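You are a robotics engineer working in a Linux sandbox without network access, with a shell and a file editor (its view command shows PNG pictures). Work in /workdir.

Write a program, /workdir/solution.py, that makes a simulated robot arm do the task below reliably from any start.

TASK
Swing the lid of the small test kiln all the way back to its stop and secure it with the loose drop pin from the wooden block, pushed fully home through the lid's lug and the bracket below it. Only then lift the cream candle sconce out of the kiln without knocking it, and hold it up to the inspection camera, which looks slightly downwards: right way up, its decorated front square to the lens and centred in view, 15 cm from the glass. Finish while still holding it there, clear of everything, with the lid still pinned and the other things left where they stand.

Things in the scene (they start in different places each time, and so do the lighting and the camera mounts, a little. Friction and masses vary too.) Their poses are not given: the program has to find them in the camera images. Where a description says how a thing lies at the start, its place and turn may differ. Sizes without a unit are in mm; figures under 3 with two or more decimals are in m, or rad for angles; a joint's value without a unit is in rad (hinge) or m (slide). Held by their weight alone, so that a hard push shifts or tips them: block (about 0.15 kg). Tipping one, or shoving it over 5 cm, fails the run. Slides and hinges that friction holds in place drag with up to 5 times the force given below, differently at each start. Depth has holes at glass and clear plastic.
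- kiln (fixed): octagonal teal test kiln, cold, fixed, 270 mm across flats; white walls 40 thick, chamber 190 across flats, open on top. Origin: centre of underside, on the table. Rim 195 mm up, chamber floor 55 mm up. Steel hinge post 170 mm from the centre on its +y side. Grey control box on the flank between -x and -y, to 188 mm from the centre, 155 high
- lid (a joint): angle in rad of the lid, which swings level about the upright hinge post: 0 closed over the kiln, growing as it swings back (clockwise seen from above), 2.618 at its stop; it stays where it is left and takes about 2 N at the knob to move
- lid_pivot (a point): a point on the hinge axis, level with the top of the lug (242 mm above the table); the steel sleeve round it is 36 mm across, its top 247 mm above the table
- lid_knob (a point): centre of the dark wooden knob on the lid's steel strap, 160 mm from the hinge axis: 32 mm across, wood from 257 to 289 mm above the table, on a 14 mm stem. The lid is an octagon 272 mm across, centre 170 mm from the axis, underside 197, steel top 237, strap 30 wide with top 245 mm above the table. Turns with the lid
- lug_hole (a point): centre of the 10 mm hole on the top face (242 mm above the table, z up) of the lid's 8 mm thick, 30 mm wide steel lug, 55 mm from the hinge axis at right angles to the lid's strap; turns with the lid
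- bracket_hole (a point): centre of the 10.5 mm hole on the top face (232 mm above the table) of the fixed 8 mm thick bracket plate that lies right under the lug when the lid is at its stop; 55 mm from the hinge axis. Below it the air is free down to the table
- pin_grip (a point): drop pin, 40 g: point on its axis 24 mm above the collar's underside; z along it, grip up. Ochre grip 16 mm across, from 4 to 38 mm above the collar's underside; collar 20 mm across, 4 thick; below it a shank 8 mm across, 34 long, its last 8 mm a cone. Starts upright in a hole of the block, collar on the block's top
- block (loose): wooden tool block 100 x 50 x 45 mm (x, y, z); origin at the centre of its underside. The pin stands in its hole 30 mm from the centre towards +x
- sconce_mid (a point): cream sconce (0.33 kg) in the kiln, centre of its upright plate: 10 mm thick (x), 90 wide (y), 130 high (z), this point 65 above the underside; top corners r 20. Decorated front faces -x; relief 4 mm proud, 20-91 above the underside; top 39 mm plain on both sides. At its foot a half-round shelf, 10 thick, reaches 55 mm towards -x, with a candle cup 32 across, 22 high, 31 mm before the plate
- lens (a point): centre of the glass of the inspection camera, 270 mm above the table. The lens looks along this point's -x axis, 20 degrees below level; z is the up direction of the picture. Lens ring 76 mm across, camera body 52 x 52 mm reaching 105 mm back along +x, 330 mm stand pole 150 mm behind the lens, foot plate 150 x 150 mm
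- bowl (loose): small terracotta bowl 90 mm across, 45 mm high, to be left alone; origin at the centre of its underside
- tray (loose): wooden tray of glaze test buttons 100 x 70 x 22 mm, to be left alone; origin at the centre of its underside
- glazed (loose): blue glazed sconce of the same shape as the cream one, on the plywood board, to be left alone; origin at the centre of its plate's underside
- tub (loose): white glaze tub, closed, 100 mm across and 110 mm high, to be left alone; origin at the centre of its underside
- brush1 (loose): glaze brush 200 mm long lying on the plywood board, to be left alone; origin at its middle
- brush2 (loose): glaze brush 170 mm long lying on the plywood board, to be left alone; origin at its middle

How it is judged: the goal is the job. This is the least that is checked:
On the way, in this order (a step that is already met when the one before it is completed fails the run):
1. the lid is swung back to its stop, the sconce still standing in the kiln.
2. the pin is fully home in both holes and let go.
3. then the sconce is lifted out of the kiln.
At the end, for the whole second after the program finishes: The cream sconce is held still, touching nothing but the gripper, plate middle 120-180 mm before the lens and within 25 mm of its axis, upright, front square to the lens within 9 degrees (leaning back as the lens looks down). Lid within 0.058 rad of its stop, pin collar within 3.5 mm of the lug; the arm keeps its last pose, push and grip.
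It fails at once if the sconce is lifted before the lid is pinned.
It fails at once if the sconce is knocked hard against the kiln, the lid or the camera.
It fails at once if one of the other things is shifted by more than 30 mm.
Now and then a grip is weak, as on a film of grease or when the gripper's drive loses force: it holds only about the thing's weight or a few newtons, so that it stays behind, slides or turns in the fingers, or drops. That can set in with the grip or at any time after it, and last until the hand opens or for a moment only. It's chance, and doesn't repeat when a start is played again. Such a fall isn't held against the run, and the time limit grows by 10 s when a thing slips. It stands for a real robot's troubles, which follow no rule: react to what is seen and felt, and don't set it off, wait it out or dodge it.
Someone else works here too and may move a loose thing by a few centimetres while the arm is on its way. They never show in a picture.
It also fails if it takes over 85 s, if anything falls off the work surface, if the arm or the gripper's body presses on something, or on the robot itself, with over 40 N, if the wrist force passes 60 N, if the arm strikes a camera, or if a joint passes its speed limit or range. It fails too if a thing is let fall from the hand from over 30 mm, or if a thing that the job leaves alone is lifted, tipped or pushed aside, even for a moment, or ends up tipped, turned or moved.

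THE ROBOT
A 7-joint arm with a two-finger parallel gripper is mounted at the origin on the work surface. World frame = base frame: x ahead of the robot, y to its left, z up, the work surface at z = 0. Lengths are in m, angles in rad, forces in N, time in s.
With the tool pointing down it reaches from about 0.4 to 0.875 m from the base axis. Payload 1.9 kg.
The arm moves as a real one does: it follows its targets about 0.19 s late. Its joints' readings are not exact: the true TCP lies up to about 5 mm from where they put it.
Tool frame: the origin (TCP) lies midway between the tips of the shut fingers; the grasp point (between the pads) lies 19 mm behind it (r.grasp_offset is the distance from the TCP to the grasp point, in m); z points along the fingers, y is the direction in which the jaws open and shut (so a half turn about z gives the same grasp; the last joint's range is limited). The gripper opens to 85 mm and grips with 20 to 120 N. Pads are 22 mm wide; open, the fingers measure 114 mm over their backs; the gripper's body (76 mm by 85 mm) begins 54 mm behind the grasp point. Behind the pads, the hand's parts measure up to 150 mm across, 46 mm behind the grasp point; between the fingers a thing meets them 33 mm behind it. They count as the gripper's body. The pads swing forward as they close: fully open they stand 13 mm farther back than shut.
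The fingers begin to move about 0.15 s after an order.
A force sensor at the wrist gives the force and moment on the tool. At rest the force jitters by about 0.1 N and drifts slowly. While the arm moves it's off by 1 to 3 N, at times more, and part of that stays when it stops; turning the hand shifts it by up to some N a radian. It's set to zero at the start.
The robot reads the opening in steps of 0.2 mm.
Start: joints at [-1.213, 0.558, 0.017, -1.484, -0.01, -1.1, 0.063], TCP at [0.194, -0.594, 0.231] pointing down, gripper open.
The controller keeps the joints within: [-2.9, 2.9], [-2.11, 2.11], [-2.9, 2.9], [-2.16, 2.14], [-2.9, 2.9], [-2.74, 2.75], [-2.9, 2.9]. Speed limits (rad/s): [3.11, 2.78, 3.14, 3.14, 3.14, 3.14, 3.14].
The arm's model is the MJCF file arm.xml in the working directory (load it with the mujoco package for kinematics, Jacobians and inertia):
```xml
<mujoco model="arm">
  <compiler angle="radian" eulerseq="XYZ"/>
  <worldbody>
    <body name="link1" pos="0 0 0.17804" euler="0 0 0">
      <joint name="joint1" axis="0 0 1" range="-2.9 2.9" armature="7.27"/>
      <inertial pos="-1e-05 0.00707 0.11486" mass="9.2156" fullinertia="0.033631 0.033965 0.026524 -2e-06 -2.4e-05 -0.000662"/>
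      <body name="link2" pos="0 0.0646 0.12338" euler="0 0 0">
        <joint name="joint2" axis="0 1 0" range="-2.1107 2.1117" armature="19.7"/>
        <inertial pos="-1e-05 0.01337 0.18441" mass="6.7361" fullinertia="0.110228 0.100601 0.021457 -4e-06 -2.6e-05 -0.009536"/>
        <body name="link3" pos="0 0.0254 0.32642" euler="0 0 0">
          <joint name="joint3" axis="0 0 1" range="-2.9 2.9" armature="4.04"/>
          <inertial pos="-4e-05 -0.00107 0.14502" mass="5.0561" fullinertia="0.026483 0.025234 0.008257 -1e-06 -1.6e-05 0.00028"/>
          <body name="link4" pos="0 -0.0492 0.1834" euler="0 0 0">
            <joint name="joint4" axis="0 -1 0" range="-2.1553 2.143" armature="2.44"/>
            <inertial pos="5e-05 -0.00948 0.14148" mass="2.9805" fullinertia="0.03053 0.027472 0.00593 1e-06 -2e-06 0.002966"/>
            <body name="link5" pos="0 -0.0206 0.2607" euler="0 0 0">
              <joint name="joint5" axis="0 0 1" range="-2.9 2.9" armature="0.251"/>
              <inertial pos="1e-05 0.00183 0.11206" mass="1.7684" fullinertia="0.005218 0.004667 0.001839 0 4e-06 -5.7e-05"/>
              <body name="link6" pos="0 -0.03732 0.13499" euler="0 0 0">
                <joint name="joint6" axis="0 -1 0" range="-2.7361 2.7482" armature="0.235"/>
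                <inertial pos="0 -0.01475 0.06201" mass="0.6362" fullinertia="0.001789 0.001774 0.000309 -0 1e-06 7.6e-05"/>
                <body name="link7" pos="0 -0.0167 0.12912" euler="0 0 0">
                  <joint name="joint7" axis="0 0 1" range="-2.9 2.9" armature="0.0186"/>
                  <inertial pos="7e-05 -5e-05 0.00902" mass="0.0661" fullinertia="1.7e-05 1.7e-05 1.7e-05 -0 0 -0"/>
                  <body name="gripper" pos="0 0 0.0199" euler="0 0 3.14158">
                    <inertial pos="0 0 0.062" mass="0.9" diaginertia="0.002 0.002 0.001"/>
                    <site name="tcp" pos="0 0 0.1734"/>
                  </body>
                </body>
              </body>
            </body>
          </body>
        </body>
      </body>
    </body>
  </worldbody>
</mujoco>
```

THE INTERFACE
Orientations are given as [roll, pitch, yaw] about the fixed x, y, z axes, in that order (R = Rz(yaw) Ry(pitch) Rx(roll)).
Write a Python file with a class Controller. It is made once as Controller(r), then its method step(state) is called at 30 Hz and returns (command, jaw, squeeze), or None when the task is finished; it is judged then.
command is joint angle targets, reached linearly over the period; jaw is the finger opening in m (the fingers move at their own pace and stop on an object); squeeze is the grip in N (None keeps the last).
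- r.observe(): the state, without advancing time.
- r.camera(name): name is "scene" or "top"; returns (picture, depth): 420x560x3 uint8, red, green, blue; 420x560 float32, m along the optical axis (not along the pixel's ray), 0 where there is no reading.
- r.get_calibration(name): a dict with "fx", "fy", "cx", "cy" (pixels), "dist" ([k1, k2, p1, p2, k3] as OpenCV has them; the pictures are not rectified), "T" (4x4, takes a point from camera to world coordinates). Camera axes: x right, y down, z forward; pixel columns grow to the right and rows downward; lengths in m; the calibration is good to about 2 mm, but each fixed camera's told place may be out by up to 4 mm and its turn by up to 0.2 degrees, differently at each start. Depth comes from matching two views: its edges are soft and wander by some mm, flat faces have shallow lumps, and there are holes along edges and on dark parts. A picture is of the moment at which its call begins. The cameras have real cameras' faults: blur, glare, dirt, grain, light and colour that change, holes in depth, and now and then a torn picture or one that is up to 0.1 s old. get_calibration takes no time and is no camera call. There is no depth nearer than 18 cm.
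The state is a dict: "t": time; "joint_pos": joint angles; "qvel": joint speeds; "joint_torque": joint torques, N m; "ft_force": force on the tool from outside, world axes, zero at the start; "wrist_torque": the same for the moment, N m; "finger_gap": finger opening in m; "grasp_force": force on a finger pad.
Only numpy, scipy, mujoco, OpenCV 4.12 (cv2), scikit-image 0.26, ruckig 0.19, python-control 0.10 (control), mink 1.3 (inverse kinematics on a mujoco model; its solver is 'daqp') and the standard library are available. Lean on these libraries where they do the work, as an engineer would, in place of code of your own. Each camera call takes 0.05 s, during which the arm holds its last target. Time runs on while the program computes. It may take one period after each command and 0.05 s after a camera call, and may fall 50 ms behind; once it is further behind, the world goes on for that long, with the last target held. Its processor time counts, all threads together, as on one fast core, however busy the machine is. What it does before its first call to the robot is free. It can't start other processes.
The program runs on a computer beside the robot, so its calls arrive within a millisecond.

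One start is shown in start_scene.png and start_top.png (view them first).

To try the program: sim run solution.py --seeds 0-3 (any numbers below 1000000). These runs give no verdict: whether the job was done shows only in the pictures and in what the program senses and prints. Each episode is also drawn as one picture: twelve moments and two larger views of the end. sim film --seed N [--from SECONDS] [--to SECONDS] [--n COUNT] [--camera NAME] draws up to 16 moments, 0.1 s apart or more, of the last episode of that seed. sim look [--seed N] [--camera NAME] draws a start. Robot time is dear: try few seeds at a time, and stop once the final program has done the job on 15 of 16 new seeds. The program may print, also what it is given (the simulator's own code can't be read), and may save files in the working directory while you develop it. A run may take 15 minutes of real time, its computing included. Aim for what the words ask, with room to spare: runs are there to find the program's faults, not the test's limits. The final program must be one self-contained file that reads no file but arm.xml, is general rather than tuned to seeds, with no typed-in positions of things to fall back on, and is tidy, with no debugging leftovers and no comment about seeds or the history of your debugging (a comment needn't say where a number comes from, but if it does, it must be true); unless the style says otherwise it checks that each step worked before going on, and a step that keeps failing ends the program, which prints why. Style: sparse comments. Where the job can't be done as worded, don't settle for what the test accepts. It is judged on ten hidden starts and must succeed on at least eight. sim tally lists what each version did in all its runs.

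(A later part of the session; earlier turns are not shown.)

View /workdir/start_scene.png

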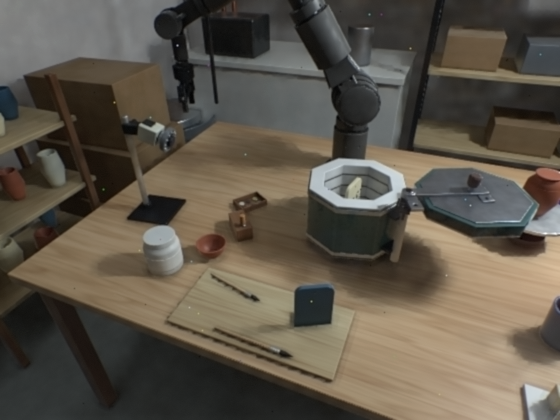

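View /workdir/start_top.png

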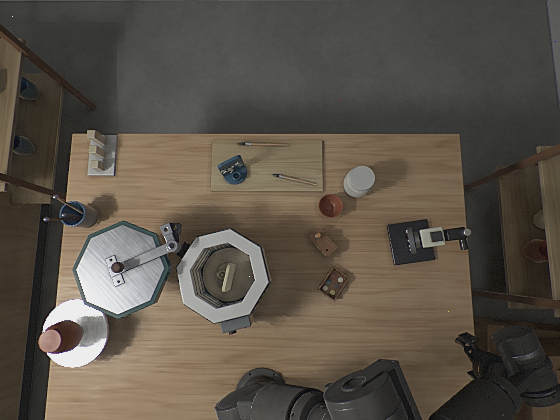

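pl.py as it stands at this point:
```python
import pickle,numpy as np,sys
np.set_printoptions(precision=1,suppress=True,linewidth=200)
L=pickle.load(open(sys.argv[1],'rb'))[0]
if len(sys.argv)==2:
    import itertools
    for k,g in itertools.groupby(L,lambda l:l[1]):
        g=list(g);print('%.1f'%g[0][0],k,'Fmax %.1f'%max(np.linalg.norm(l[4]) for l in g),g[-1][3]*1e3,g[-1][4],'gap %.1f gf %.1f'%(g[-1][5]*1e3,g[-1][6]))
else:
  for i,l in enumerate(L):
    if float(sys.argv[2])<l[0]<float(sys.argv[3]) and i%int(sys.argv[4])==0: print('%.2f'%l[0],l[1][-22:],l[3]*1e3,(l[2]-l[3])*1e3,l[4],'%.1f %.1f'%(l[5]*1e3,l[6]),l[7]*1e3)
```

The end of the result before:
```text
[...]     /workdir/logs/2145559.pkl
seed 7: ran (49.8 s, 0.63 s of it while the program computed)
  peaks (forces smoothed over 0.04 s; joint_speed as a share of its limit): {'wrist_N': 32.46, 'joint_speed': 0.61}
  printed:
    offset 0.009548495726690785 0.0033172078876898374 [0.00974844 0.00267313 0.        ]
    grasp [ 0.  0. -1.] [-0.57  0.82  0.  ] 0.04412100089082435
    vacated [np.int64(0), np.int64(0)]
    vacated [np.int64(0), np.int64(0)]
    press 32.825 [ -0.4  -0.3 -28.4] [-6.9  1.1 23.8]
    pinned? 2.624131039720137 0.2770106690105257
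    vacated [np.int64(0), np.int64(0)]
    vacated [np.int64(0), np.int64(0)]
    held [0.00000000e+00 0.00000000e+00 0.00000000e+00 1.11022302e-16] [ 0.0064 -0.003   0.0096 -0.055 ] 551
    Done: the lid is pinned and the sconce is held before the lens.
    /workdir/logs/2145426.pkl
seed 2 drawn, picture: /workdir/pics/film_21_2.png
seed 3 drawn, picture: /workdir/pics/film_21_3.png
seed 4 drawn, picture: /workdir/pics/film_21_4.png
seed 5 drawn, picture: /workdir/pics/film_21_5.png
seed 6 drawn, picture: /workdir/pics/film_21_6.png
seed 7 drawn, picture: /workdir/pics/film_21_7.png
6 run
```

```bash
cd /workdir; python pl.py logs/2145559.pkl | head -32; python pl.py logs/2145559.pkl 7 12 3;  python pl.py logs/2145559.pkl 29.5 32.2 3; echo; python pl.py logs/2145426.pkl | head -32;python pl.py logs/2145426.pkl 7 12 4; python pl.py logs/2145426.pkl 29.5 33.5 3;  python pl.py logs/2144829.pkl 30 35.5 4
```

View /workdir/pics/film_21_6.png

```text
0.3 swing_lid/rise/move/follow Fmax 2.6 [ 193.  -594.4  380.2] [0.1 0.6 0.5] gap 61.9 gf 0.0
1.9 swing_lid/swing_to Fmax 5.0 [516.3 363.2 394. ] [-2.8  0.  -0.4] gap 61.9 gf 0.0
4.5 swing_lid/move/follow Fmax 3.8 [509.8 376.6 308.8] [-1.4 -2.3 -1.3] gap 61.9 gf 0.0
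5.3 swing_lid/tare/settle Fmax 2.7 [508.2 376.6 296.1] [-0.7 -2.6  0.4] gap 61.9 gf 0.0
5.6 swing_lid/tare Fmax 2.6 [507.9 376.5 295.6] [-1.  -2.4  0.3] gap 61.9 gf 0.0
5.8 swing_lid/descend/move/follow Fmax 1.0 [507.8 376.4 256.1] [-0.  -0.2 -0. ] gap 61.9 gf 0.0
7.2 swing_lid/descend/settle Fmax 0.6 [507.7 376.4 252.3] [-0.1  0.1  0. ] gap 61.9 gf 0.0
7.4 swing_lid/follow Fmax 15.7 [581.  395.8 250.1] [-7.2  5.7  0.3] gap 61.9 gf 3.1
8.9 swing_lid/touch/move/follow Fmax 15.3 [605.7 395.1 250. ] [-13.3   7.2   1.7] gap 61.9 gf 6.1
10.8 swing_lid/move/follow Fmax 19.9 [591.2 392.7 251.8] [-0.2  1.9 -1. ] gap 61.9 gf 0.0
12.6 swing_lid/tare/settle Fmax 2.4 [590.9 392.5 251.5] [-0.6  1.9 -0.3] gap 61.9 gf 0.0
13.0 swing_lid/tare Fmax 2.2 [590.5 392.9 252. ] [-0.5  2.1 -0.3] gap 61.9 gf 0.0
13.2 swing_lid/touch/move/follow Fmax 0.9 [591.  407.6 252. ] [-0.6 -0.   0.4] gap 61.9 gf 0.1
14.3 swing_lid/move/follow Fmax 8.6 [590.6 405.6 250.8] [0.3 0.4 0.2] gap 61.9 gf 0.0
14.8 swing_lid/rise/move/follow Fmax 2.0 [589.9 392.2 376.3] [-0.6  0.4  0.9] gap 61.9 gf 0.0
15.8 pin_lid/settle Fmax 1.0 [590.5 392.6 389.7] [-0.4  0.1  0.4] gap 61.9 gf 0.0
16.1 pin_lid/fetch_pin/swing_to Fmax 4.6 [ 404.8 -276.7  395.7] [-0.7 -2.   0.2] gap 49.9 gf 0.0
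18.3 pin_lid/fetch_pin/move/follow Fmax 3.2 [ 391.3 -282.3  114.9] [-0.2 -1.2 -1. ] gap 49.9 gf 0.0
19.9 pin_lid/fetch_pin/tare/settle Fmax 1.4 [ 391.2 -282.3  102.9] [-0.6 -0.9  0.6] gap 49.9 gf 0.0
20.2 pin_lid/fetch_pin/tare Fmax 1.4 [ 390.6 -282.5  102.1] [-0.6 -0.9  0.3] gap 49.9 gf 0.0
20.4 pin_lid/fetch_pin/descend/move/follow Fmax 1.0 [ 389.7 -282.9   60. ] [-0.  -0.9  0.2] gap 49.9 gf 0.0
22.2 pin_lid/fetch_pin/descend/settle Fmax 0.3 [ 389.5 -282.8   56.5] [-0.3 -0.1  0. ] gap 49.9 gf 0.0
22.4 pin_lid/fetch_pin/close Fmax 10.1 [ 389.8 -282.9   56.4] [-0.4 -1.8  7. ] gap 14.5 gf 39.8
23.2 pin_lid/fetch_pin/move/follow Fmax 7.4 [ 390.5 -282.3  349.7] [ 0.3 -0.6  0.5] gap 13.8 gf 40.6
26.0 pin_lid/insert_pin/swing_to Fmax 3.9 [641.6 207.6 349.5] [-0.4  1.9 -1.5] gap 13.8 gf 40.6
27.6 pin_lid/insert_pin/move/follow Fmax 2.0 [641.6 231.1 318.2] [-0.8  1.1 -0.8] gap 13.8 gf 40.6
28.1 pin_lid/insert_pin/tare/settle Fmax 1.2 [640.7 232.  307.8] [ 0.2  0.1 -0.3] gap 13.8 gf 40.6
28.4 pin_lid/insert_pin/tare Fmax 0.6 [640.6 232.  307.4] [ 0.2 -0.1 -0.5] gap 13.8 gf 40.6
28.6 pin_lid/insert_pin/press Fmax 21.8 [642.1 232.2 266. ] [-3.1  2.4 21.4] gap 13.8 gf 42.6
32.0 pin_lid/insert_pin/move/follow Fmax 21.8 [640.9 232.  266.6] [ 3.1  1.  -1. ] gap 13.8 gf 40.5
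32.6 pin_lid/insert_pin/tare/settle Fmax 2.4 [644.7 233.7 269.7] [-2.1  0.4 -0.5] gap 13.8 gf 40.5
33.0 pin_lid/insert_pin/tare Fmax 3.6 [645.  233.9 270.3] [-3.5  0.2 -0.6] gap 13.8 gf 40.5
7.05 id/descend/move/follow [507.8 376.4 259.5] [-0.   0.1 -7. ] [-0.4  0.5  0.3] 61.9 0.0 [-3.7  3.4  9.6]
7.15 id/descend/move/follow [507.8 376.4 256.1] [-0.   0.1 -4.1] [-0.  -0.2 -0. ] 61.9 0.0 [-1.  -3.3 -1.6]
7.25 ing_lid/descend/settle [507.7 376.3 253.3] [ 0.1  0.2 -1.3] [-0.1  0.  -0.6] 61.9 0.0 [5.1 5.8 7. ]
7.35 ing_lid/descend/settle [507.7 376.4 252.3] [ 0.1  0.1 -0.3] [-0.1  0.1  0. ] 61.9 0.0 [1.5 4.8 7.8]
7.45 swing_lid/follow [507.8 376.4 252.1] [ 1.7  0.9 -0.1] [-0.   0.1 -0. ] 61.9 0.0 [-0.7 -3.3  9.6]
7.55 swing_lid/follow [507.8 376.4 252.1] [ 8.8  4.2 -0.1] [-0.  -0.1  0.2] 61.9 0.0 [ 7.9 -3.4  3.3]
7.65 swing_lid/follow [508.  376.6 249.8] [16.7  7.3  2.2] [-0.6 -0.5 -1. ] 61.9 0.0 [-35.3  51.2  -0.1]
7.75 swing_lid/follow [512.8 380.6 249.6] [20.2  6.3  2.4] [ 0.  -0.4 -0.1] 61.9 0.0 [-4.8 26.9 -0.7]
7.85 swing_lid/follow [521.  385.3 250.2] [19.9  4.1  1.8] [-0.3  0.1  0.5] 61.9 0.0 [17.3 19.  12.6]
7.95 swing_lid/follow [528.8 387.5 250.1] [17.   2.9  1.9] [-12.6   3.8   2.5] 61.9 4.8 [ 730.5 2197.1 -371.2]
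8.05 swing_lid/follow [536.6 389.9 250. ] [14.1  1.4  2. ] [-7.   3.1  1.1] 61.9 2.8 [ 516.  1279.5 -214.4]
8.15 swing_lid/follow [542.4 391.4 249.9] [13.3  0.8  2.1] [-8.2  3.8  1.4] 61.9 3.1 [ 659.6 1358.6 -248.4]
8.25 swing_lid/follow [547.5 392.6 250. ] [13.2  0.2  2. ] [-7.5  5.  -2.1] 61.9 3.1 [ 820.1 1334.7 -253.9]
8.35 swing_lid/follow [552.5 393.6 250. ] [13.2 -0.3  2. ] [-8.1  4.6 -0.4] 61.9 3.1 [ 865.5 1304.3 -247.3]
8.45 swing_lid/follow [557.5 394.4 250. ] [13.2 -0.7  2. ] [-8.   5.1 -0.9] 61.9 3.1 [ 833.3 1264.  -248.9]
8.55 swing_lid/follow [562.5 395.  250. ] [13.2 -1.1  2. ] [-7.8  5.  -0.2] 61.9 3.1 [ 860.5 1241.5 -244.2]
8.65 swing_lid/follow [567.6 395.4 250. ] [13.1 -1.6  2. ] [-7.2  5.2 -0.1] 61.9 3.1 [ 911.2 1207.2 -241.1]
8.75 swing_lid/follow [572.6 395.7 250. ] [13.1 -2.   2. ] [-7.7  5.9 -0.2] 61.9 3.1 [1004.2 1193.  -246.2]
8.85 swing_lid/follow [577.7 395.8 250.1] [11.3 -2.3  1.9] [-7.7  6.1 -0.2] 61.9 3.1 [1041.9 1173.5 -257.8]
8.95 _lid/touch/move/follow [582.6 395.8 250. ] [ 6.7 -2.2  2. ] [-7.3  6.2  0.7] 61.9 2.9 [ 915.7 1107.5 -200.7]
9.05 _lid/touch/move/follow [585.8 395.5 249.9] [ 4.5 -2.   2.1] [-6.1  4.6  2.4] 61.9 2.8 [ 786.6 1074.1 -183.2]
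9.15 _lid/touch/move/follow [587.2 395.5 249.9] [ 4.3 -2.   2.1] [-6.7  5.9 -0.4] 61.9 2.9 [ 965.6 1044.9 -220.4]
9.25 _lid/touch/move/follow [588.1 395.5 250. ] [ 4.6 -2.1  2. ] [-6.9  5.6 -1.6] 61.9 3.0 [ 965.5 1045.5 -216.2]
9.35 _lid/touch/move/follow [589.3 395.5 250. ] [ 4.6 -2.1  2. ] [-6.2  5.4 -1.5] 61.9 2.9 [ 910.3 1027.5 -202.2]
9.45 _lid/touch/move/follow [590.5 395.5 250. ] [ 4.6 -2.2  2. ] [-6.5  5.8 -1.2] 61.9 2.9 [ 983.8 1018.5 -224.6]
9.55 _lid/touch/move/follow [591.7 395.5 250. ] [ 4.6 -2.2  2. ] [-6.5  5.3 -0.8] 61.9 2.8 [ 904.4 1007.2 -207.3]
9.65 _lid/touch/move/follow [592.9 395.5 250.1] [ 4.6 -2.2  1.9] [-6.2  5.9 -0.9] 61.9 2.8 [ 968.6 1003.4 -214. ]
9.75 _lid/touch/move/follow [594.2 395.4 250.1] [ 4.5 -2.2  1.9] [-6.4  5.4 -0.8] 61.9 2.8 [ 951.9  998.2 -211.8]
9.85 _lid/touch/move/follow [595.4 395.4 250.1] [ 4.5 -2.2  1.9] [-6.5  5.9 -0.8] 61.9 2.8 [ 942.   985.3 -203.2]
9.95 _lid/touch/move/follow [596.6 395.3 250.1] [ 4.5 -2.2  1.9] [-6.5  5.3 -0.9] 61.9 2.8 [ 913.8  991.4 -195.9]
10.05 _lid/touch/move/follow [597.8 395.3 250.1] [ 4.5 -2.2  1.9] [-6.2  5.6 -0.3] 61.9 2.7 [ 892.4  991.1 -183.6]
10.15 _lid/touch/move/follow [599.  395.3 250.1] [ 4.5 -2.2  1.9] [-6.   5.4 -0. ] 61.9 2.7 [ 896.5  977.9 -192.1]
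10.25 _lid/touch/move/follow [600.2 395.2 250.1] [ 4.5 -2.2  1.9] [-6.1  5.5 -0.2] 61.9 2.7 [ 909.4  968.5 -196.5]
10.35 _lid/touch/move/follow [601.4 395.2 250.1] [ 4.5 -2.2  1.9] [-6.2  5.5 -0.6] 61.9 2.6 [ 890.5  950.7 -194.9]
10.45 _lid/touch/move/follow [602.6 395.2 250.1] [ 4.5 -2.2  1.9] [-6.2  5.8 -0.4] 61.9 2.7 [ 933.6  967.5 -196.5]
10.55 _lid/touch/move/follow [603.8 395.1 250.1] [ 4.5 -2.2  1.9] [-5.9  5.6 -0.3] 61.9 2.6 [ 857.6  945.7 -177.1]
10.65 _lid/touch/move/follow [605.  395.1 250.1] [ 4.4 -2.2  1.9] [-6.1  5.1 -0.2] 61.9 2.6 [ 863.8  941.6 -177.1]
10.75 _lid/touch/move/follow [605.7 395.  250.1] [ 5.  -2.2  1.9] [-11.5   7.4   1.1] 61.9 5.2 [1276.8 1886.1 -288.8]
10.85 swing_lid/move/follow [605.8 395.1 250. ] [-0.3 -0.1  0.1] [-15.9   6.1   2.9] 61.9 7.6 [1010.9 2706.5 -270.4]
10.95 swing_lid/move/follow [605.7 395.1 249.8] [-4.4 -0.7  0.7] [-16.8   4.3   7.7] 61.9 7.9 [ 694.8 2972.8 -226.6]
11.05 swing_lid/move/follow [605.7 395.  249.7] [-11.1  -1.6   1.7] [-15.1   5.3  11.8] 61.9 7.0 [ 821.6 2793.7 -239. ]
11.15 swing_lid/move/follow [605.  394.  248.2] [-14.1  -1.1   3.7] [ 0.9  0.6 -0.2] 61.9 0.0 [ 23.2 -25.9   5.1]
11.25 swing_lid/move/follow [599.6 391.7 248.1] [-8.9  1.2  3.9] [-0.4 -0.3 -0.7] 61.9 0.0 [-7.4 22.2  8.9]
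11.35 swing_lid/move/follow [594.9 391.5 250.8] [-4.2  1.4  1.2] [-0.7  0.5 -0.1] 61.9 0.0 [ 0.6 35.4 -5.5]
11.45 swing_lid/move/follow [592.8 392.2 252.5] [-2.1  0.7 -0.5] [-0.6  0.4  0. ] 61.9 0.0 [ 6.1 32.7  6.5]
11.55 swing_lid/move/follow [591.7 392.6 252.2] [-0.9  0.3 -0.2] [-0.4  0.4  0.1] 61.9 0.0 [15.5 29.4  2.4]
11.65 swing_lid/move/follow [591.3 392.7 251.9] [-0.6  0.2  0.1] [-0.2 -0.3 -0.3] 61.9 0.0 [ 2.6 24.5  1. ]
11.75 swing_lid/move/follow [591.2 392.7 251.9] [-0.5  0.2  0.1] [0.4 0.1 0.1] 61.9 0.0 [19.6 28.1  6.2]
11.85 swing_lid/move/follow [591.2 392.7 251.8] [-0.5  0.2  0.2] [0.6 0.1 0.4] 61.9 0.0 [29.4 22.  16.4]
11.95 swing_lid/move/follow [591.2 392.7 251.8] [-0.5  0.2  0.2] [-1.1 -0.5 -0.3] 61.9 0.0 [22.1 38.4  9.5]
29.55 n_lid/insert_pin/press [640.8 231.5 296.2] [-0.1 -0.3 -3.1] [0.4 0.3 0.3] 13.8 40.6 [ 48.7 -65.8   0.6]
29.65 n_lid/insert_pin/press [640.8 231.5 294.7] [-0.1 -0.3 -3.1] [0.5 0.5 0.2] 13.8 40.6 [ 103.9 -115.2   -0.4]
29.75 n_lid/insert_pin/press [640.8 231.5 293.3] [-0.1 -0.4 -3.1] [1.  0.3 0.8] 13.8 40.6 [ 124.2 -179.7   -3.3]
29.85 n_lid/insert_pin/press [640.9 231.6 291.9] [-0.2 -0.4 -3.1] [0.9 0.5 0.4] 13.8 40.6 [ 162.6 -250.6   -7.5]
29.95 n_lid/insert_pin/press [640.8 231.5 290.4] [-0.1 -0.3 -3.1] [1.2 0.9 0.4] 13.8 40.6 [ 182.5 -292.    -4. ]
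30.05 n_lid/insert_pin/press [640.8 231.5 289. ] [-0.  -0.3 -3. ] [1.3 1.  0.5] 13.8 40.6 [ 196.7 -319.1   -1.7]
30.15 n_lid/insert_pin/press [640.8 231.5 287.6] [-0.  -0.3 -3.1] [1.1 0.8 0.5] 13.8 40.6 [ 190.1 -338.3   -0.7]
30.25 n_lid/insert_pin/press [640.9 231.5 286.1] [ 0.  -0.2 -3.1] [1.1 1.2 0.7] 13.8 40.6 [ 228.3 -337.9    1.2]
30.35 n_lid/insert_pin/press [641.  230.9 284.7] [-0.1  0.4 -3.1] [0.9 1.1 0.7] 13.8 40.6 [ 368.5 -253.8    0.7]
30.45 n_lid/insert_pin/press [641.  230.9 283.3] [-0.1  0.5 -3.1] [0.7 1.6 0.7] 13.8 40.6 [ 398.9 -265.    -7.6]
30.55 n_lid/insert_pin/press [641.1 230.9 281.9] [-0.1  0.5 -3.1] [0.9 1.3 0.8] 13.8 40.6 [ 408.4 -265.1    1.2]
30.65 n_lid/insert_pin/press [641.1 231.  280.5] [-0.1  0.6 -3.1] [0.9 1.7 0.5] 13.8 40.6 [ 423.5 -265.7   -7.8]
30.75 n_lid/insert_pin/press [641.2 231.  279.1] [-0.1  0.7 -3.1] [1.1 1.8 0.4] 13.8 40.6 [ 424.2 -275.7   -3.4]
30.85 n_lid/insert_pin/press [641.2 231.  277.7] [-0.1  0.8 -3.1] [1.3 1.9 0.5] 13.8 40.6 [ 450.3 -275.2   -8.4]
30.95 n_lid/insert_pin/press [641.3 231.  276.3] [-0.1  0.8 -3.1] [1.  1.6 0.8] 13.8 40.6 [ 444.9 -257.4   -7.7]
31.05 n_lid/insert_pin/press [641.4 231.1 274.8] [-0.1  0.9 -3. ] [1.  2.1 0.9] 13.8 40.6 [ 467.3 -250.5   -9.2]
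31.15 n_lid/insert_pin/press [641.4 231.1 273.4] [-0.1  0.9 -3. ] [1.3 1.5 0.5] 13.8 40.6 [ 483.2 -249.2  -10.3]
31.25 n_lid/insert_pin/press [641.5 231.1 272. ] [-0.2  1.  -3. ] [0.8 2.2 0.6] 13.8 40.6 [ 487.1 -244.4   -7. ]
31.35 n_lid/insert_pin/press [641.4 231.7 270.6] [-0.   0.6 -3. ] [1.  1.6 0.4] 13.8 40.6 [ 304.5 -327.8   -8.3]
31.45 n_lid/insert_pin/press [641.4 231.9 269.2] [ 0.   0.4 -3.1] [1.4 1.2 0.8] 13.8 40.6 [ 245.4 -355.9    0.1]
31.55 n_lid/insert_pin/press [641.5 231.9 267.8] [-0.   0.4 -3.1] [0.8 0.7 0. ] 13.8 40.6 [ 239.3 -336.2   -6.9]
31.65 n_lid/insert_pin/press [641.5 232.  266.4] [-0.   0.4 -3.1] [1.3 1.2 0.5] 13.8 40.6 [ 244.2 -342.3  -12.1]
31.75 n_lid/insert_pin/press [642.  232.2 266. ] [-0.5  0.3 -2.7] [-1.2  2.7 14.5] 13.8 41.9 [511.1 249.9 -19. ]
31.85 n_lid/insert_pin/press [642.1 232.2 266. ] [-0.8  0.4 -1.9] [-2.8  2.5 21. ] 13.8 42.6 [483.4 616.7 -37.2]
31.95 n_lid/insert_pin/press [642.1 232.2 266. ] [-1.   0.6 -1.1] [-3.1  2.4 21.4] 13.8 42.6 [462.8 642.3 -19.3]
32.05 insert_pin/move/follow [642.1 232.3 265.9] [-0.8  0.5 -0.1] [-2.9  2.4 21.4] 13.8 42.6 [448.9 636.4 -18.3]
32.15 insert_pin/move/follow [642.  232.4 266. ] [-0.2 -0.   3.5] [-0.9 -0.9 20.6] 13.8 42.5 [-232.7  198.5  -20. ]

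0.3 swing_lid/rise/move/follow Fmax 3.4 [ 193.  -594.4  380.2] [-0.1 -0.4  0.9] gap 61.9 gf 0.0
2.1 swing_lid/swing_to Fmax 5.5 [557.6 348.4 393.9] [-3.4  1.  -0.1] gap 61.9 gf 0.0
4.6 swing_lid/move/follow Fmax 2.9 [550.2 365.  308.9] [-0.9 -1.8 -1.4] gap 61.9 gf 0.0
5.4 swing_lid/tare/settle Fmax 1.7 [548.7 365.2 296.1] [-1.2 -0.9 -0.1] gap 61.9 gf 0.0
5.7 swing_lid/tare Fmax 1.8 [548.4 365.2 295.6] [-1.4 -0.6  0.4] gap 61.9 gf 0.0
5.9 swing_lid/descend/move/follow Fmax 1.0 [548.2 365.1 256.1] [ 0.2 -0.   0.1] gap 61.9 gf 0.0
7.3 swing_lid/descend/settle Fmax 0.7 [548.1 365.  252.3] [ 0.1  0.1 -0.2] gap 61.9 gf 0.0
7.5 swing_lid/follow Fmax 11.0 [613.7 375.4 252. ] [-4.3  2.9 -1. ] gap 61.9 gf 1.8
8.8 swing_lid/touch/move/follow Fmax 14.2 [638.7 374.1 251.7] [-13.    5.2   2.7] gap 61.9 gf 6.4
10.8 swing_lid/move/follow Fmax 20.7 [624.4 373.8 251.9] [ 0.5  0.6 -0.5] gap 61.9 gf 0.0
12.6 swing_lid/tare/settle Fmax 2.0 [623.9 373.9 251.5] [ 0.5  1.4 -0.2] gap 61.9 gf 0.0
13.0 swing_lid/tare Fmax 1.5 [623.5 374.5 252. ] [ 0.6  1.2 -0. ] gap 61.9 gf 0.0
13.1 swing_lid/touch/move/follow Fmax 1.2 [624.7 392.  251.9] [-0.1 -0.6 -0.4] gap 61.9 gf 0.0
14.5 swing_lid/move/follow Fmax 7.9 [624.2 390.1 250.6] [0.  0.3 0.2] gap 61.9 gf 0.0
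14.9 swing_lid/rise/move/follow Fmax 2.3 [623.3 376.8 376.4] [0.3 0.2 0.7] gap 61.9 gf 0.0
15.9 pin_lid/settle Fmax 1.2 [623.7 377.1 390.8] [-0.1 -0.  -0.5] gap 61.9 gf 0.0
16.3 pin_lid/fetch_pin/swing_to Fmax 3.7 [ 636.4 -260.6  390.1] [ 0.3 -1.4 -0.7] gap 49.9 gf 0.0
19.1 pin_lid/fetch_pin/move/follow Fmax 2.9 [ 630.3 -268.6  117. ] [-0.7 -2.5 -1.4] gap 49.9 gf 0.0
20.7 pin_lid/fetch_pin/tare/settle Fmax 2.1 [ 629.9 -268.5  103.4] [-0.5 -1.4  0. ] gap 49.9 gf 0.0
21.0 pin_lid/fetch_pin/tare Fmax 1.6 [ 629.8 -268.4  102.5] [-0.5 -1.4 -0.2] gap 49.9 gf 0.0
21.1 pin_lid/fetch_pin/descend/move/follow Fmax 1.1 [ 629.5 -268.2   59.9] [-0.2  0.4  0.1] gap 49.9 gf 0.0
22.9 pin_lid/fetch_pin/descend/settle Fmax 0.5 [ 629.3 -268.1   56.5] [-0.2 -0.2 -0.4] gap 49.9 gf 0.0
23.1 pin_lid/fetch_pin/close Fmax 9.2 [ 629.7 -268.2   56.4] [0.2 0.2 5.4] gap 14.5 gf 39.6
23.9 pin_lid/fetch_pin/move/follow Fmax 5.6 [ 629.9 -268.3  350.5] [ 0.5 -0.9  2.1] gap 14.3 gf 41.2
26.7 pin_lid/insert_pin/swing_to Fmax 3.8 [673.  194.1 351.6] [-0.2 -0.1 -2.7] gap 14.3 gf 41.2
28.0 pin_lid/insert_pin/move/follow Fmax 2.2 [669.1 213.5 317.9] [-0.6  0.3 -1.3] gap 14.3 gf 41.2
28.6 pin_lid/insert_pin/tare/settle Fmax 2.5 [668.3 214.5 307.8] [-0.2 -0.  -0.5] gap 14.3 gf 41.2
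28.9 pin_lid/insert_pin/tare Fmax 0.6 [668.2 214.6 307.4] [-0.1 -0.1 -0.6] gap 14.3 gf 41.2
29.1 pin_lid/insert_pin/press Fmax 29.7 [667.9 213.7 259. ] [-7.5  1.3 28.7] gap 14.3 gf 44.1
32.8 pin_lid/insert_pin/open Fmax 33.0 [667.8 213.7 258.3] [-0.3  0.1  1.3] gap 35.0 gf 0.0
33.2 pin_lid/insert_pin/move/follow Fmax 1.9 [667.6 213.9 293.4] [-0.3  0.1  1.9] gap 40.0 gf 0.0
33.9 pin_lid/stand_aside/rise/move/follow Fmax 1.7 [668.3 214.1 379.1] [-0.2  0.4  0.8] gap 40.0 gf 0.0
7.03 id/descend/move/follow [548.2 365.1 264.2] [ 0.   0.1 -7.4] [-0.1  0.2  0.3] 61.9 0.0 [5.2 8.  7.2]
7.16 id/descend/move/follow [548.2 365.1 259.5] [ 0.   0.1 -7. ] [-0.2  0.  -0.1] 61.9 0.0 [-3.5  7.3  2.6]
7.29 ing_lid/descend/settle [548.2 365.  255. ] [ 0.   0.1 -3. ] [ 0.5 -0.1  0.2] 61.9 0.0 [ 4.7 -1.9  0.7]
7.42 ing_lid/descend/settle [548.1 365.  252.5] [ 0.1  0.2 -0.5] [ 0.  -0.  -0.2] 61.9 0.0 [ 1.  -0.2 -6.1]
7.56 swing_lid/follow [548.2 365.1 252.1] [ 1.8  0.7 -0.1] [ 0.1  0.1 -0.1] 61.9 0.0 [-4.1  4.3  1.5]
7.69 swing_lid/follow [548.2 365.1 251.7] [12.   4.1  0.3] [0.2 0.7 0. ] 61.9 0.0 [1.4 2.5 6. ]
7.83 swing_lid/follow [551.2 367.3 249.4] [20.3  4.8  2.6] [-0.  -0.4 -1.2] 61.9 0.0 [-28.2  36.7   3.8]
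7.96 swing_lid/follow [562.2 372.5 250.2] [20.4  1.9  1.8] [ 0.1 -0.3  0.3] 61.9 0.0 [7.  4.7 4.3]
8.09 swing_lid/follow [573.7 374.2 250.2] [15.5  0.9  1.8] [-9.1  6.   1.3] 61.9 3.6 [ 946.8 1575.  -288.6]
8.22 swing_lid/follow [583.4 375.4 250.2] [12.5  0.2  1.8] [-3.6  3.2 -1.2] 61.9 1.9 [ 468.5  723.7 -115.5]
8.36 swing_lid/follow [590.7 375.8 250.6] [11.9 -0.   1.4] [-3.5  1.9 -3.8] 61.9 1.9 [391.6 646.9 -94.3]
8.49 swing_lid/follow [598.  375.8 251.4] [11.3 -0.2  0.6] [-4.   2.6 -2.8] 61.9 1.8 [362.3 609.6 -83.9]
8.62 swing_lid/follow [605.1 375.7 251.8] [10.8 -0.5  0.2] [-3.7  3.  -1.9] 61.9 1.8 [437.2 613.4 -78.6]
8.76 swing_lid/follow [612.  375.5 252. ] [ 7.6 -0.6 -0. ] [-4.   2.6 -1.5] 61.9 1.8 [524.3 634.7 -85.5]
8.89 _lid/touch/move/follow [617.7 375.1 251.9] [ 2.6 -0.2  0.1] [-2.7  2.7  0.8] 61.9 1.6 [462.4 587.8 -78.5]
9.03 _lid/touch/move/follow [619.7 374.8 251.9] [ 2.2 -0.1  0.1] [-3.5  3.9 -1.5] 61.9 1.7 [593.8 565.2 -93.2]
9.16 _lid/touch/move/follow [620.8 374.7 252.1] [ 2.7 -0.1 -0.1] [-3.1  3.2 -2.9] 61.9 1.7 [496.7 524.6 -86. ]
9.29 _lid/touch/move/follow [622.5 374.8 252.1] [ 2.6 -0.2 -0.1] [-3.5  3.3 -2.1] 61.9 1.7 [554.  559.9 -96.3]
9.43 _lid/touch/move/follow [624.2 374.7 252.1] [ 2.5 -0.2 -0.1] [-3.7  3.7 -1.3] 61.9 1.7 [608.7 575.8 -88.5]
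9.56 _lid/touch/move/follow [625.8 374.6 252.2] [ 2.5 -0.2 -0.2] [-3.5  4.1 -0.3] 61.9 1.7 [598.7 590.6 -88.8]
9.69 _lid/touch/move/follow [627.2 374.7 252.1] [ 2.7 -0.4 -0.1] [-3.6  2.4  0.9] 61.9 1.7 [365.9 629.6 -48.6]
9.82 _lid/touch/move/follow [628.9 374.8 252.1] [ 2.6 -0.6 -0.1] [-3.5  3.1  0.8] 61.9 1.6 [543.9 604.3 -88.5]
9.96 _lid/touch/move/follow [630.4 374.7 252. ] [ 2.7 -0.7 -0. ] [-3.2  3.1  1.2] 61.9 1.6 [559.1 609.8 -90.8]
10.09 _lid/touch/move/follow [631.9 374.6 252. ] [ 2.8 -0.6  0. ] [-3.3  3.4  0.7] 61.9 1.6 [552.9 601.9 -94.2]
10.22 _lid/touch/move/follow [633.5 374.4 251.9] [ 2.8 -0.6  0.1] [-3.4  3.9  0.2] 61.9 1.6 [541.  587.3 -83.6]
10.36 _lid/touch/move/follow [635.1 374.3 251.9] [ 2.8 -0.6  0.1] [-3.5  3.4  0.1] 61.9 1.6 [574.6 572.1 -91. ]
10.49 _lid/touch/move/follow [636.7 374.2 251.8] [ 2.8 -0.6  0.2] [-3.2  3.3  0.1] 61.9 1.6 [547.9 561.  -82.3]
10.62 _lid/touch/move/follow [638.3 374.1 251.9] [ 2.8 -0.6  0.1] [-3.4  3.5  0.2] 61.9 1.5 [558.  543.  -91.1]
10.76 _lid/touch/move/follow [638.7 374.1 251.8] [ 3.9 -0.7  0.2] [-11.4   5.3   2.1] 61.9 5.6 [ 895.7 2007.1 -135.5]
10.89 swing_lid/move/follow [638.8 374.1 251.6] [-1.1 -0.   0.1] [-18.5   5.8   5.1] 61.9 9.2 [ 968.5 3312.5 -144.9]
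11.03 swing_lid/move/follow [638.8 374.  251.6] [-9.1  0.   0.3] [-18.1   5.9   7.4] 61.9 9.1 [ 990.  3343.2 -142.7]
11.16 swing_lid/move/follow [638.3 373.  250.9] [-14.3   1.    1.1] [ 0.5  0.  -0.5] 61.9 0.0 [-14.9 -50.9   5.9]
11.29 swing_lid/move/follow [631.9 370.6 250.4] [-8.1  3.4  1.6] [-0.6 -0.5 -0.5] 61.9 0.0 [-34.3  13.9   5.9]
11.43 swing_lid/move/follow [627.1 372.  252.5] [-3.3  2.  -0.5] [-0.  -0.2 -0.3] 61.9 0.0 [-11.3   8.3   2.3]
11.56 swing_lid/move/follow [625.  373.4 252.3] [-1.2  0.6 -0.3] [-0.4 -0.1 -0.4] 61.9 0.0 [-1.9  4.3  5.8]
11.69 swing_lid/move/follow [624.5 373.8 251.9] [-0.7  0.2  0.1] [-0.2  0.4  0.3] 61.9 0.0 [ 0.7 -0.1 13.6]
11.82 swing_lid/move/follow [624.4 373.8 251.9] [-0.7  0.2  0.1] [ 0.  -0.4 -1.5] 61.9 0.0 [ 9.4 -0.4  4.9]
11.96 swing_lid/move/follow [624.4 373.8 251.9] [-0.6  0.2  0.1] [ 0.9  1.7 -0.3] 61.9 0.0 [ 7.5 -0.5 -1.3]
29.52 n_lid/insert_pin/press [668.2 213.9 303.6] [ 0.   0.1 -3.7] [0.4 0.2 0.1] 14.3 41.2 [-3.1 -0.6  0.1]
29.62 n_lid/insert_pin/press [668.2 213.8 301.8] [ 0.   0.2 -3.3] [-0.3 -0.4  0.3] 14.3 41.2 [-0.5 13.3  5.6]
29.73 n_lid/insert_pin/press [668.2 213.8 300.1] [-0.   0.2 -3.1] [ 0.1 -0.1 -0.2] 14.3 41.2 [0.4 3.5 6.8]
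29.82 n_lid/insert_pin/press [668.2 213.8 298.7] [-0.   0.2 -3.2] [-0.   0.1 -0.1] 14.3 41.2 [-0.5  2.1  4.8]
29.93 n_lid/insert_pin/press [668.2 213.8 297.2] [-0.   0.2 -3.2] [-0.1 -0.1 -0.1] 14.3 41.2 [3.7 0.6 8.5]
30.02 n_lid/insert_pin/press [668.2 213.8 295.7] [ 0.   0.2 -3.2] [ 0.2  0.1 -0. ] 14.3 41.2 [ 0.8 -4.8 -9.1]
30.12 n_lid/insert_pin/press [668.2 213.8 294.2] [-0.   0.2 -3.2] [-0.1 -0.  -0.1] 14.3 41.2 [-0.2  4.1  5.1]
30.23 n_lid/insert_pin/press [668.2 213.8 292.7] [ 0.   0.2 -3.2] [-0.1  0.5  0.1] 14.3 41.2 [-1.7  7.6  1.1]
30.32 n_lid/insert_pin/press [668.2 213.8 291.2] [ 0.   0.2 -3.2] [-0.2 -0.   0.1] 14.3 41.2 [-6.  10.8  7.9]
30.43 n_lid/insert_pin/press [668.2 213.8 289.8] [-0.   0.2 -3.2] [-0.   0.3  0.2] 14.3 41.2 [ 5.5 -3.6 -0.5]
30.52 n_lid/insert_pin/press [668.2 213.8 288.3] [-0.   0.2 -3.2] [ 0.2 -0.1  0.2] 14.3 41.2 [ 6.   0.7 -0.7]
30.62 n_lid/insert_pin/press [668.2 213.8 286.8] [-0.   0.2 -3.2] [0.3 0.4 0.2] 14.3 41.2 [-2.3  8.4  5.2]
30.73 n_lid/insert_pin/press [668.2 213.8 285.3] [-0.   0.2 -3.2] [-0.3  0.1  0.3] 14.3 41.2 [ 0.4 14.   5.7]
30.82 n_lid/insert_pin/press [668.1 213.8 283.8] [ 0.1  0.2 -3.1] [-0.4 -0.2  0.3] 14.3 41.2 [-7.6 77.3 16.5]
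30.93 n_lid/insert_pin/press [668.1 213.8 282.4] [ 0.1  0.2 -3.2] [-0.  -0.2 -0. ] 14.3 41.2 [ -1.9 105.6   0.9]
31.02 n_lid/insert_pin/press [668.1 213.8 280.9] [ 0.1  0.2 -3.2] [-0.4 -0.   0.2] 14.3 41.2 [-20.4 138.2   2.6]
31.12 n_lid/insert_pin/press [668.1 213.8 279.4] [ 0.1  0.2 -3.2] [-0.6 -0.3  0.4] 14.3 41.3 [-19.1 166.    6.8]
31.23 n_lid/insert_pin/press [668.1 213.8 277.9] [ 0.1  0.2 -3.1] [-0.8 -0.1  0.4] 14.3 41.3 [-22.  201.4   9.5]
31.32 n_lid/insert_pin/press [668.1 213.8 276.5] [ 0.1  0.2 -3.1] [-1.  -0.1  0.5] 14.3 41.3 [-17.4 247.6  -0.8]
31.43 n_lid/insert_pin/press [668.1 213.8 275. ] [ 0.1  0.2 -3.1] [-1.2 -0.   0.6] 14.3 41.3 [-19.9 276.    6.3]
31.52 n_lid/insert_pin/press [668.1 213.8 273.6] [ 0.1  0.3 -3.1] [-1.2 -0.1  0.1] 14.3 41.3 [-27.  297.3   7. ]
31.62 n_lid/insert_pin/press [668.1 213.8 272.1] [ 0.   0.2 -3.1] [-1.6 -0.5  0.7] 14.3 41.3 [-19.9 340.7   6.7]
31.73 n_lid/insert_pin/press [668.1 213.8 270.7] [-0.   0.2 -3.1] [-1.6 -0.   0.5] 14.3 41.3 [-36.5 359.8   3.5]
31.82 n_lid/insert_pin/press [668.  213.8 269.2] [-0.1  0.2 -3. ] [-1.7  0.2  0.4] 14.3 41.3 [-18.2 372.6  -6.1]
31.93 n_lid/insert_pin/press [668.  213.8 267.8] [-0.1  0.3 -3.1] [-1.6  0.3  0.7] 14.3 41.3 [-11.1 377.7  10.3]
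32.02 n_lid/insert_pin/press [668.  213.8 266.4] [-0.2  0.3 -3.1] [-1.7  0.   0.6] 14.3 41.3 [ -6.4 371.1   4.7]
32.12 n_lid/insert_pin/press [668.  213.7 264.9] [-0.2  0.3 -3. ] [-1.5  0.2  0.8] 14.3 41.3 [ 12.6 356.9  -2. ]
32.23 n_lid/insert_pin/press [667.9 213.7 263.5] [-0.2  0.3 -3.1] [-1.6  0.1  0.5] 14.3 41.3 [ 30.1 336.6  -3.7]
32.33 n_lid/insert_pin/press [667.9 213.7 262.1] [-0.2  0.4 -3.1] [-1.8  0.3  0.4] 14.3 41.3 [ 21.5 336.4  -3.3]
32.42 n_lid/insert_pin/press [667.8 213.7 260.7] [-0.2  0.4 -3.1] [-1.2  0.1  0.4] 14.3 41.3 [ 24.  298.9  -1.9]
32.52 n_lid/insert_pin/press [667.8 213.7 259.3] [-0.3  0.4 -2.8] [-2.9  1.3  7.6] 14.3 42.0 [146.1 540.8   2.2]
32.62 n_lid/insert_pin/press [667.8 213.7 259.1] [-0.7  0.5 -2.2] [-6.   0.8 18.3] 14.3 43.1 [  76.7 1141.5  -19.4]
32.73 n_lid/insert_pin/press [667.9 213.7 259. ] [-1.4  0.6 -1.3] [-7.5  1.2 25.8] 14.3 43.8 [  85.2 1447.1  -24. ]
32.83 in_lid/insert_pin/open [667.8 213.7 259. ] [0. 0. 0.] [-7.5  1.7 30.2] 14.3 44.2 [ 184.4 1435.5  -18.3]
32.92 in_lid/insert_pin/open [667.8 213.7 258.9] [0. 0. 0.] [-7.2  2.1 32.1] 14.3 44.4 [ 277.6 1372.9   -2. ]
33.02 in_lid/insert_pin/open [667.8 213.6 258.1] [0.  0.1 0.8] [-0.  -0.1 -1.5] 20.2 0.0 [-18.5  -5.2  11.6]
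33.12 in_lid/insert_pin/open [667.8 213.7 258.3] [-0.   0.   0.6] [-0.3  0.1  1.3] 35.0 0.0 [1.6 9.5 2.1]
33.23 insert_pin/move/follow [667.8 213.6 258.2] [0.  0.1 1.8] [-0.1 -0.   0.2] 40.0 0.0 [-5.2  1.9  5.3]
33.33 insert_pin/move/follow [667.8 214.  258.2] [ 0.1 -0.3  8.4] [ 0.2 -0.   0.2] 40.0 0.0 [11.2 -6.5  1.4]
33.42 insert_pin/move/follow [666.6 214.  258.2] [ 1.2 -0.3 18.3] [ 0.8 -0.2  0.1] 40.0 0.0 [ 12.9 -13.4  -0. ]
30.03 n_lid/insert_pin/press [661.9 171.6 307.3] [-0.  -0.9 -1.8] [ 0.2 -0.2  0. ] 15.6 6.6 [ 13.  -10.7   3.9]
30.17 n_lid/insert_pin/press [661.9 170.7 306.7] [-0.1 -0.  -3.1] [ 0.4 -0.1 -0.1] 15.6 6.6 [  3.9 -22.    1.5]
30.30 n_lid/insert_pin/press [661.9 170.7 305.4] [-0.   0.  -3.9] [0.4 0.2 0.3] 15.6 6.6 [ 19.7 -20.2  -2.4]
30.43 n_lid/insert_pin/press [661.9 170.7 303.1] [-0.   0.  -3.5] [0.3 0.2 0.2] 15.6 6.6 [  9.5 -22.6  -0.9]
30.57 n_lid/insert_pin/press [661.8 170.7 300.7] [-0.   0.  -3.1] [0.6 0.5 0.3] 15.6 6.6 [ 15.9 -23.9  -0.8]
30.70 n_lid/insert_pin/press [661.9 170.7 298.8] [-0.   0.  -3.1] [0.5 0.5 0. ] 15.6 6.6 [ 17.2 -19.6  -2.5]
30.83 n_lid/insert_pin/press [661.8 170.7 296.8] [-0.   0.  -3.2] [0.5 0.2 0.1] 15.6 6.6 [ 11.6 -18.3  -4.9]
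30.97 n_lid/insert_pin/press [661.9 170.7 294.9] [-0.   0.  -3.2] [ 0.3  0.2 -0.1] 15.6 6.6 [ 20.4 -29.   -1.7]
31.10 n_lid/insert_pin/press [661.9 170.7 292.9] [-0.   0.  -3.2] [ 0.2  0.2 -0.1] 15.6 6.6 [ 15.  -16.2  -5.9]
31.23 n_lid/insert_pin/press [661.9 170.7 290.9] [-0.   0.  -3.2] [ 0.2 -0.3 -0.1] 15.6 6.6 [ 4.5 -5.5 -4.7]
31.37 n_lid/insert_pin/press [661.8 170.7 288.9] [-0.   0.  -3.2] [ 0.7 -0.3  0.1] 15.6 6.6 [ 10.3 -16.9   5.6]
31.50 n_lid/insert_pin/press [661.9 170.7 287. ] [-0.   0.  -3.2] [0.3 0.2 0.9] 15.8 6.9 [ 9.8 22.7 -7.4]
31.63 n_lid/insert_pin/press [661.9 170.7 285.1] [-0.   0.  -3.1] [-0.1 -0.1  0.9] 15.8 7.3 [ 7.6 19.9 -1.4]
31.77 n_lid/insert_pin/press [661.9 170.7 283.2] [-0.  0. -3.] [ 0.2 -0.3  0.8] 15.8 7.8 [ 4.2 27.3  1.1]
31.90 n_lid/insert_pin/press [661.9 170.7 281.4] [-0.1  0.  -2.9] [-0.1  0.1  4.9] 14.7 41.6 [-20.7 105.5  -4.9]
32.03 n_lid/insert_pin/press [662.1 170.7 280.6] [-0.3 -0.  -2.2] [-1.6 -0.  12.1] 14.7 42.5 [-96.5 421.6 -10.4]
32.17 n_lid/insert_pin/press [662.4 171.1 279.1] [-0.6 -0.1 -2. ] [1.4 4.8 2.8] 14.7 41.6 [1118.3 -272.     3. ]
32.30 n_lid/insert_pin/press [662.5 171.1 278.2] [-0.5  0.5 -2.4] [1.3 6.5 4.2] 14.7 41.7 [1408.3 -198.    -4.8]
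32.43 n_lid/insert_pin/press [662.8 171.2 277.1] [-0.6  1.2 -2.5] [0.9 7.8 5. ] 14.7 41.7 [1668.3 -115.7   -1.3]
32.57 n_lid/insert_pin/press [662.8 172.  275.9] [-0.6  1.2 -2.3] [1.1 6.1 4.3] 14.7 41.7 [1343.1 -181.6    5.8]
32.70 n_lid/insert_pin/press [662.8 172.7 274.5] [-0.5  1.1 -2.4] [0.9 5.1 3.3] 14.7 41.6 [1134.2 -186.6    1.1]
32.83 n_lid/insert_pin/press [662.8 173.2 273.1] [-0.3  1.1 -2.5] [1.9 4.6 1. ] 14.7 41.4 [1016.  -276.3    1. ]
32.97 n_lid/insert_pin/press [662.7 173.7 271.4] [-0.   1.  -2.7] [1.7 3.5 0.9] 14.7 41.3 [ 738.2 -297.7    9.2]
33.10 n_lid/insert_pin/press [662.6 174.  269.6] [ 0.2  0.9 -2.8] [1.7 1.7 0.2] 14.7 41.3 [ 412.2 -263.8    9.8]
33.23 n_lid/insert_pin/press [662.6 174.3 267.7] [ 0.3  0.7 -2.9] [1.  1.2 0.2] 14.7 41.3 [ 182.1 -145.5   14.1]
33.37 n_lid/insert_pin/press [662.6 174.5 265.7] [ 0.3  0.5 -2.9] [ 0.3 -0.1  0. ] 14.7 41.2 [ 36.  -30.7   5.5]
33.50 n_lid/insert_pin/press [662.8 174.6 263.8] [ 0.1  0.4 -3. ] [ 0.1  0.1 -0.2] 14.7 41.2 [ 15.3 -24.5   1.8]
33.63 n_lid/insert_pin/press [662.9 174.8 262. ] [ 0.   0.2 -3.1] [ 0.3  0.  -0. ] 14.7 41.2 [14.4 -9.8  6.2]
33.77 n_lid/insert_pin/press [662.9 174.8 260. ] [-0.   0.2 -3.2] [ 0.5 -0.4 -0. ] 14.7 41.2 [ -1.9 -18.1   2. ]
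33.90 n_lid/insert_pin/press [662.9 174.8 258. ] [-0.   0.1 -3.2] [ 0.4 -0.  -0.2] 14.7 41.2 [ 12.1 -15.1  -1.2]
34.03 n_lid/insert_pin/press [662.9 174.9 256. ] [-0.   0.1 -3.1] [0.2 0.1 0.6] 14.7 41.2 [  1.9 -15.2   6.7]
34.17 n_lid/insert_pin/press [663.  174.8 254. ] [-0.   0.1 -3.1] [0.2 0.5 0. ] 14.7 41.2 [ 15.8 -17.    3.1]
34.30 n_lid/insert_pin/press [662.9 174.9 252.1] [-0.   0.  -3.1] [ 0.6 -0.1  0.3] 14.7 41.2 [-14.6 -29.    8.8]
34.43 n_lid/insert_pin/press [662.8 175.3 250. ] [ 0.1 -0.3 -3.1] [-0.1  0.2 -0.4] 14.7 41.2 [ 10.7 -13.8  -1.5]
34.57 n_lid/insert_pin/press [662.8 175.3 248.1] [ 0.1 -0.4 -3.1] [ 0.3  0.3 -0.1] 14.7 41.2 [  7.4 -19.2   3.3]
34.70 n_lid/insert_pin/press [663.1 175.4 247.8] [-0.5 -0.4 -2.4] [-3.4 -0.7 14.1] 14.7 42.7 [-219.9  666.   -12.8]
34.83 n_lid/insert_pin/press [663.4 175.3 247.7] [-1.1 -0.2 -1.3] [-5.   3.5 24.4] 14.7 43.8 [531.8 981.7 -32.8]
34.97 in_lid/insert_pin/open [663.4 175.4 247.7] [ 0.  -0.1 -0. ] [-3.9  1.4 24.7] 14.7 43.8 [ 76.6 722.5 -31.5]
35.10 in_lid/insert_pin/open [663.2 175.5 247.1] [ 0.2 -0.2  0.6] [-0.2  0.5 -1. ] 20.7 0.0 [18.2 14.5 -2. ]
35.23 insert_pin/move/follow [663.2 175.5 246.6] [ 0.2 -0.2  1.1] [0.2 0.2 0.1] 39.3 0.0 [ 10.3 -22.7  -5.7]
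35.37 insert_pin/move/follow [663.2 175.5 246.6] [ 0.2 -0.2  5.9] [0.2 0.2 0.2] 40.0 0.0 [  4.7 -20.5   1.8]
```

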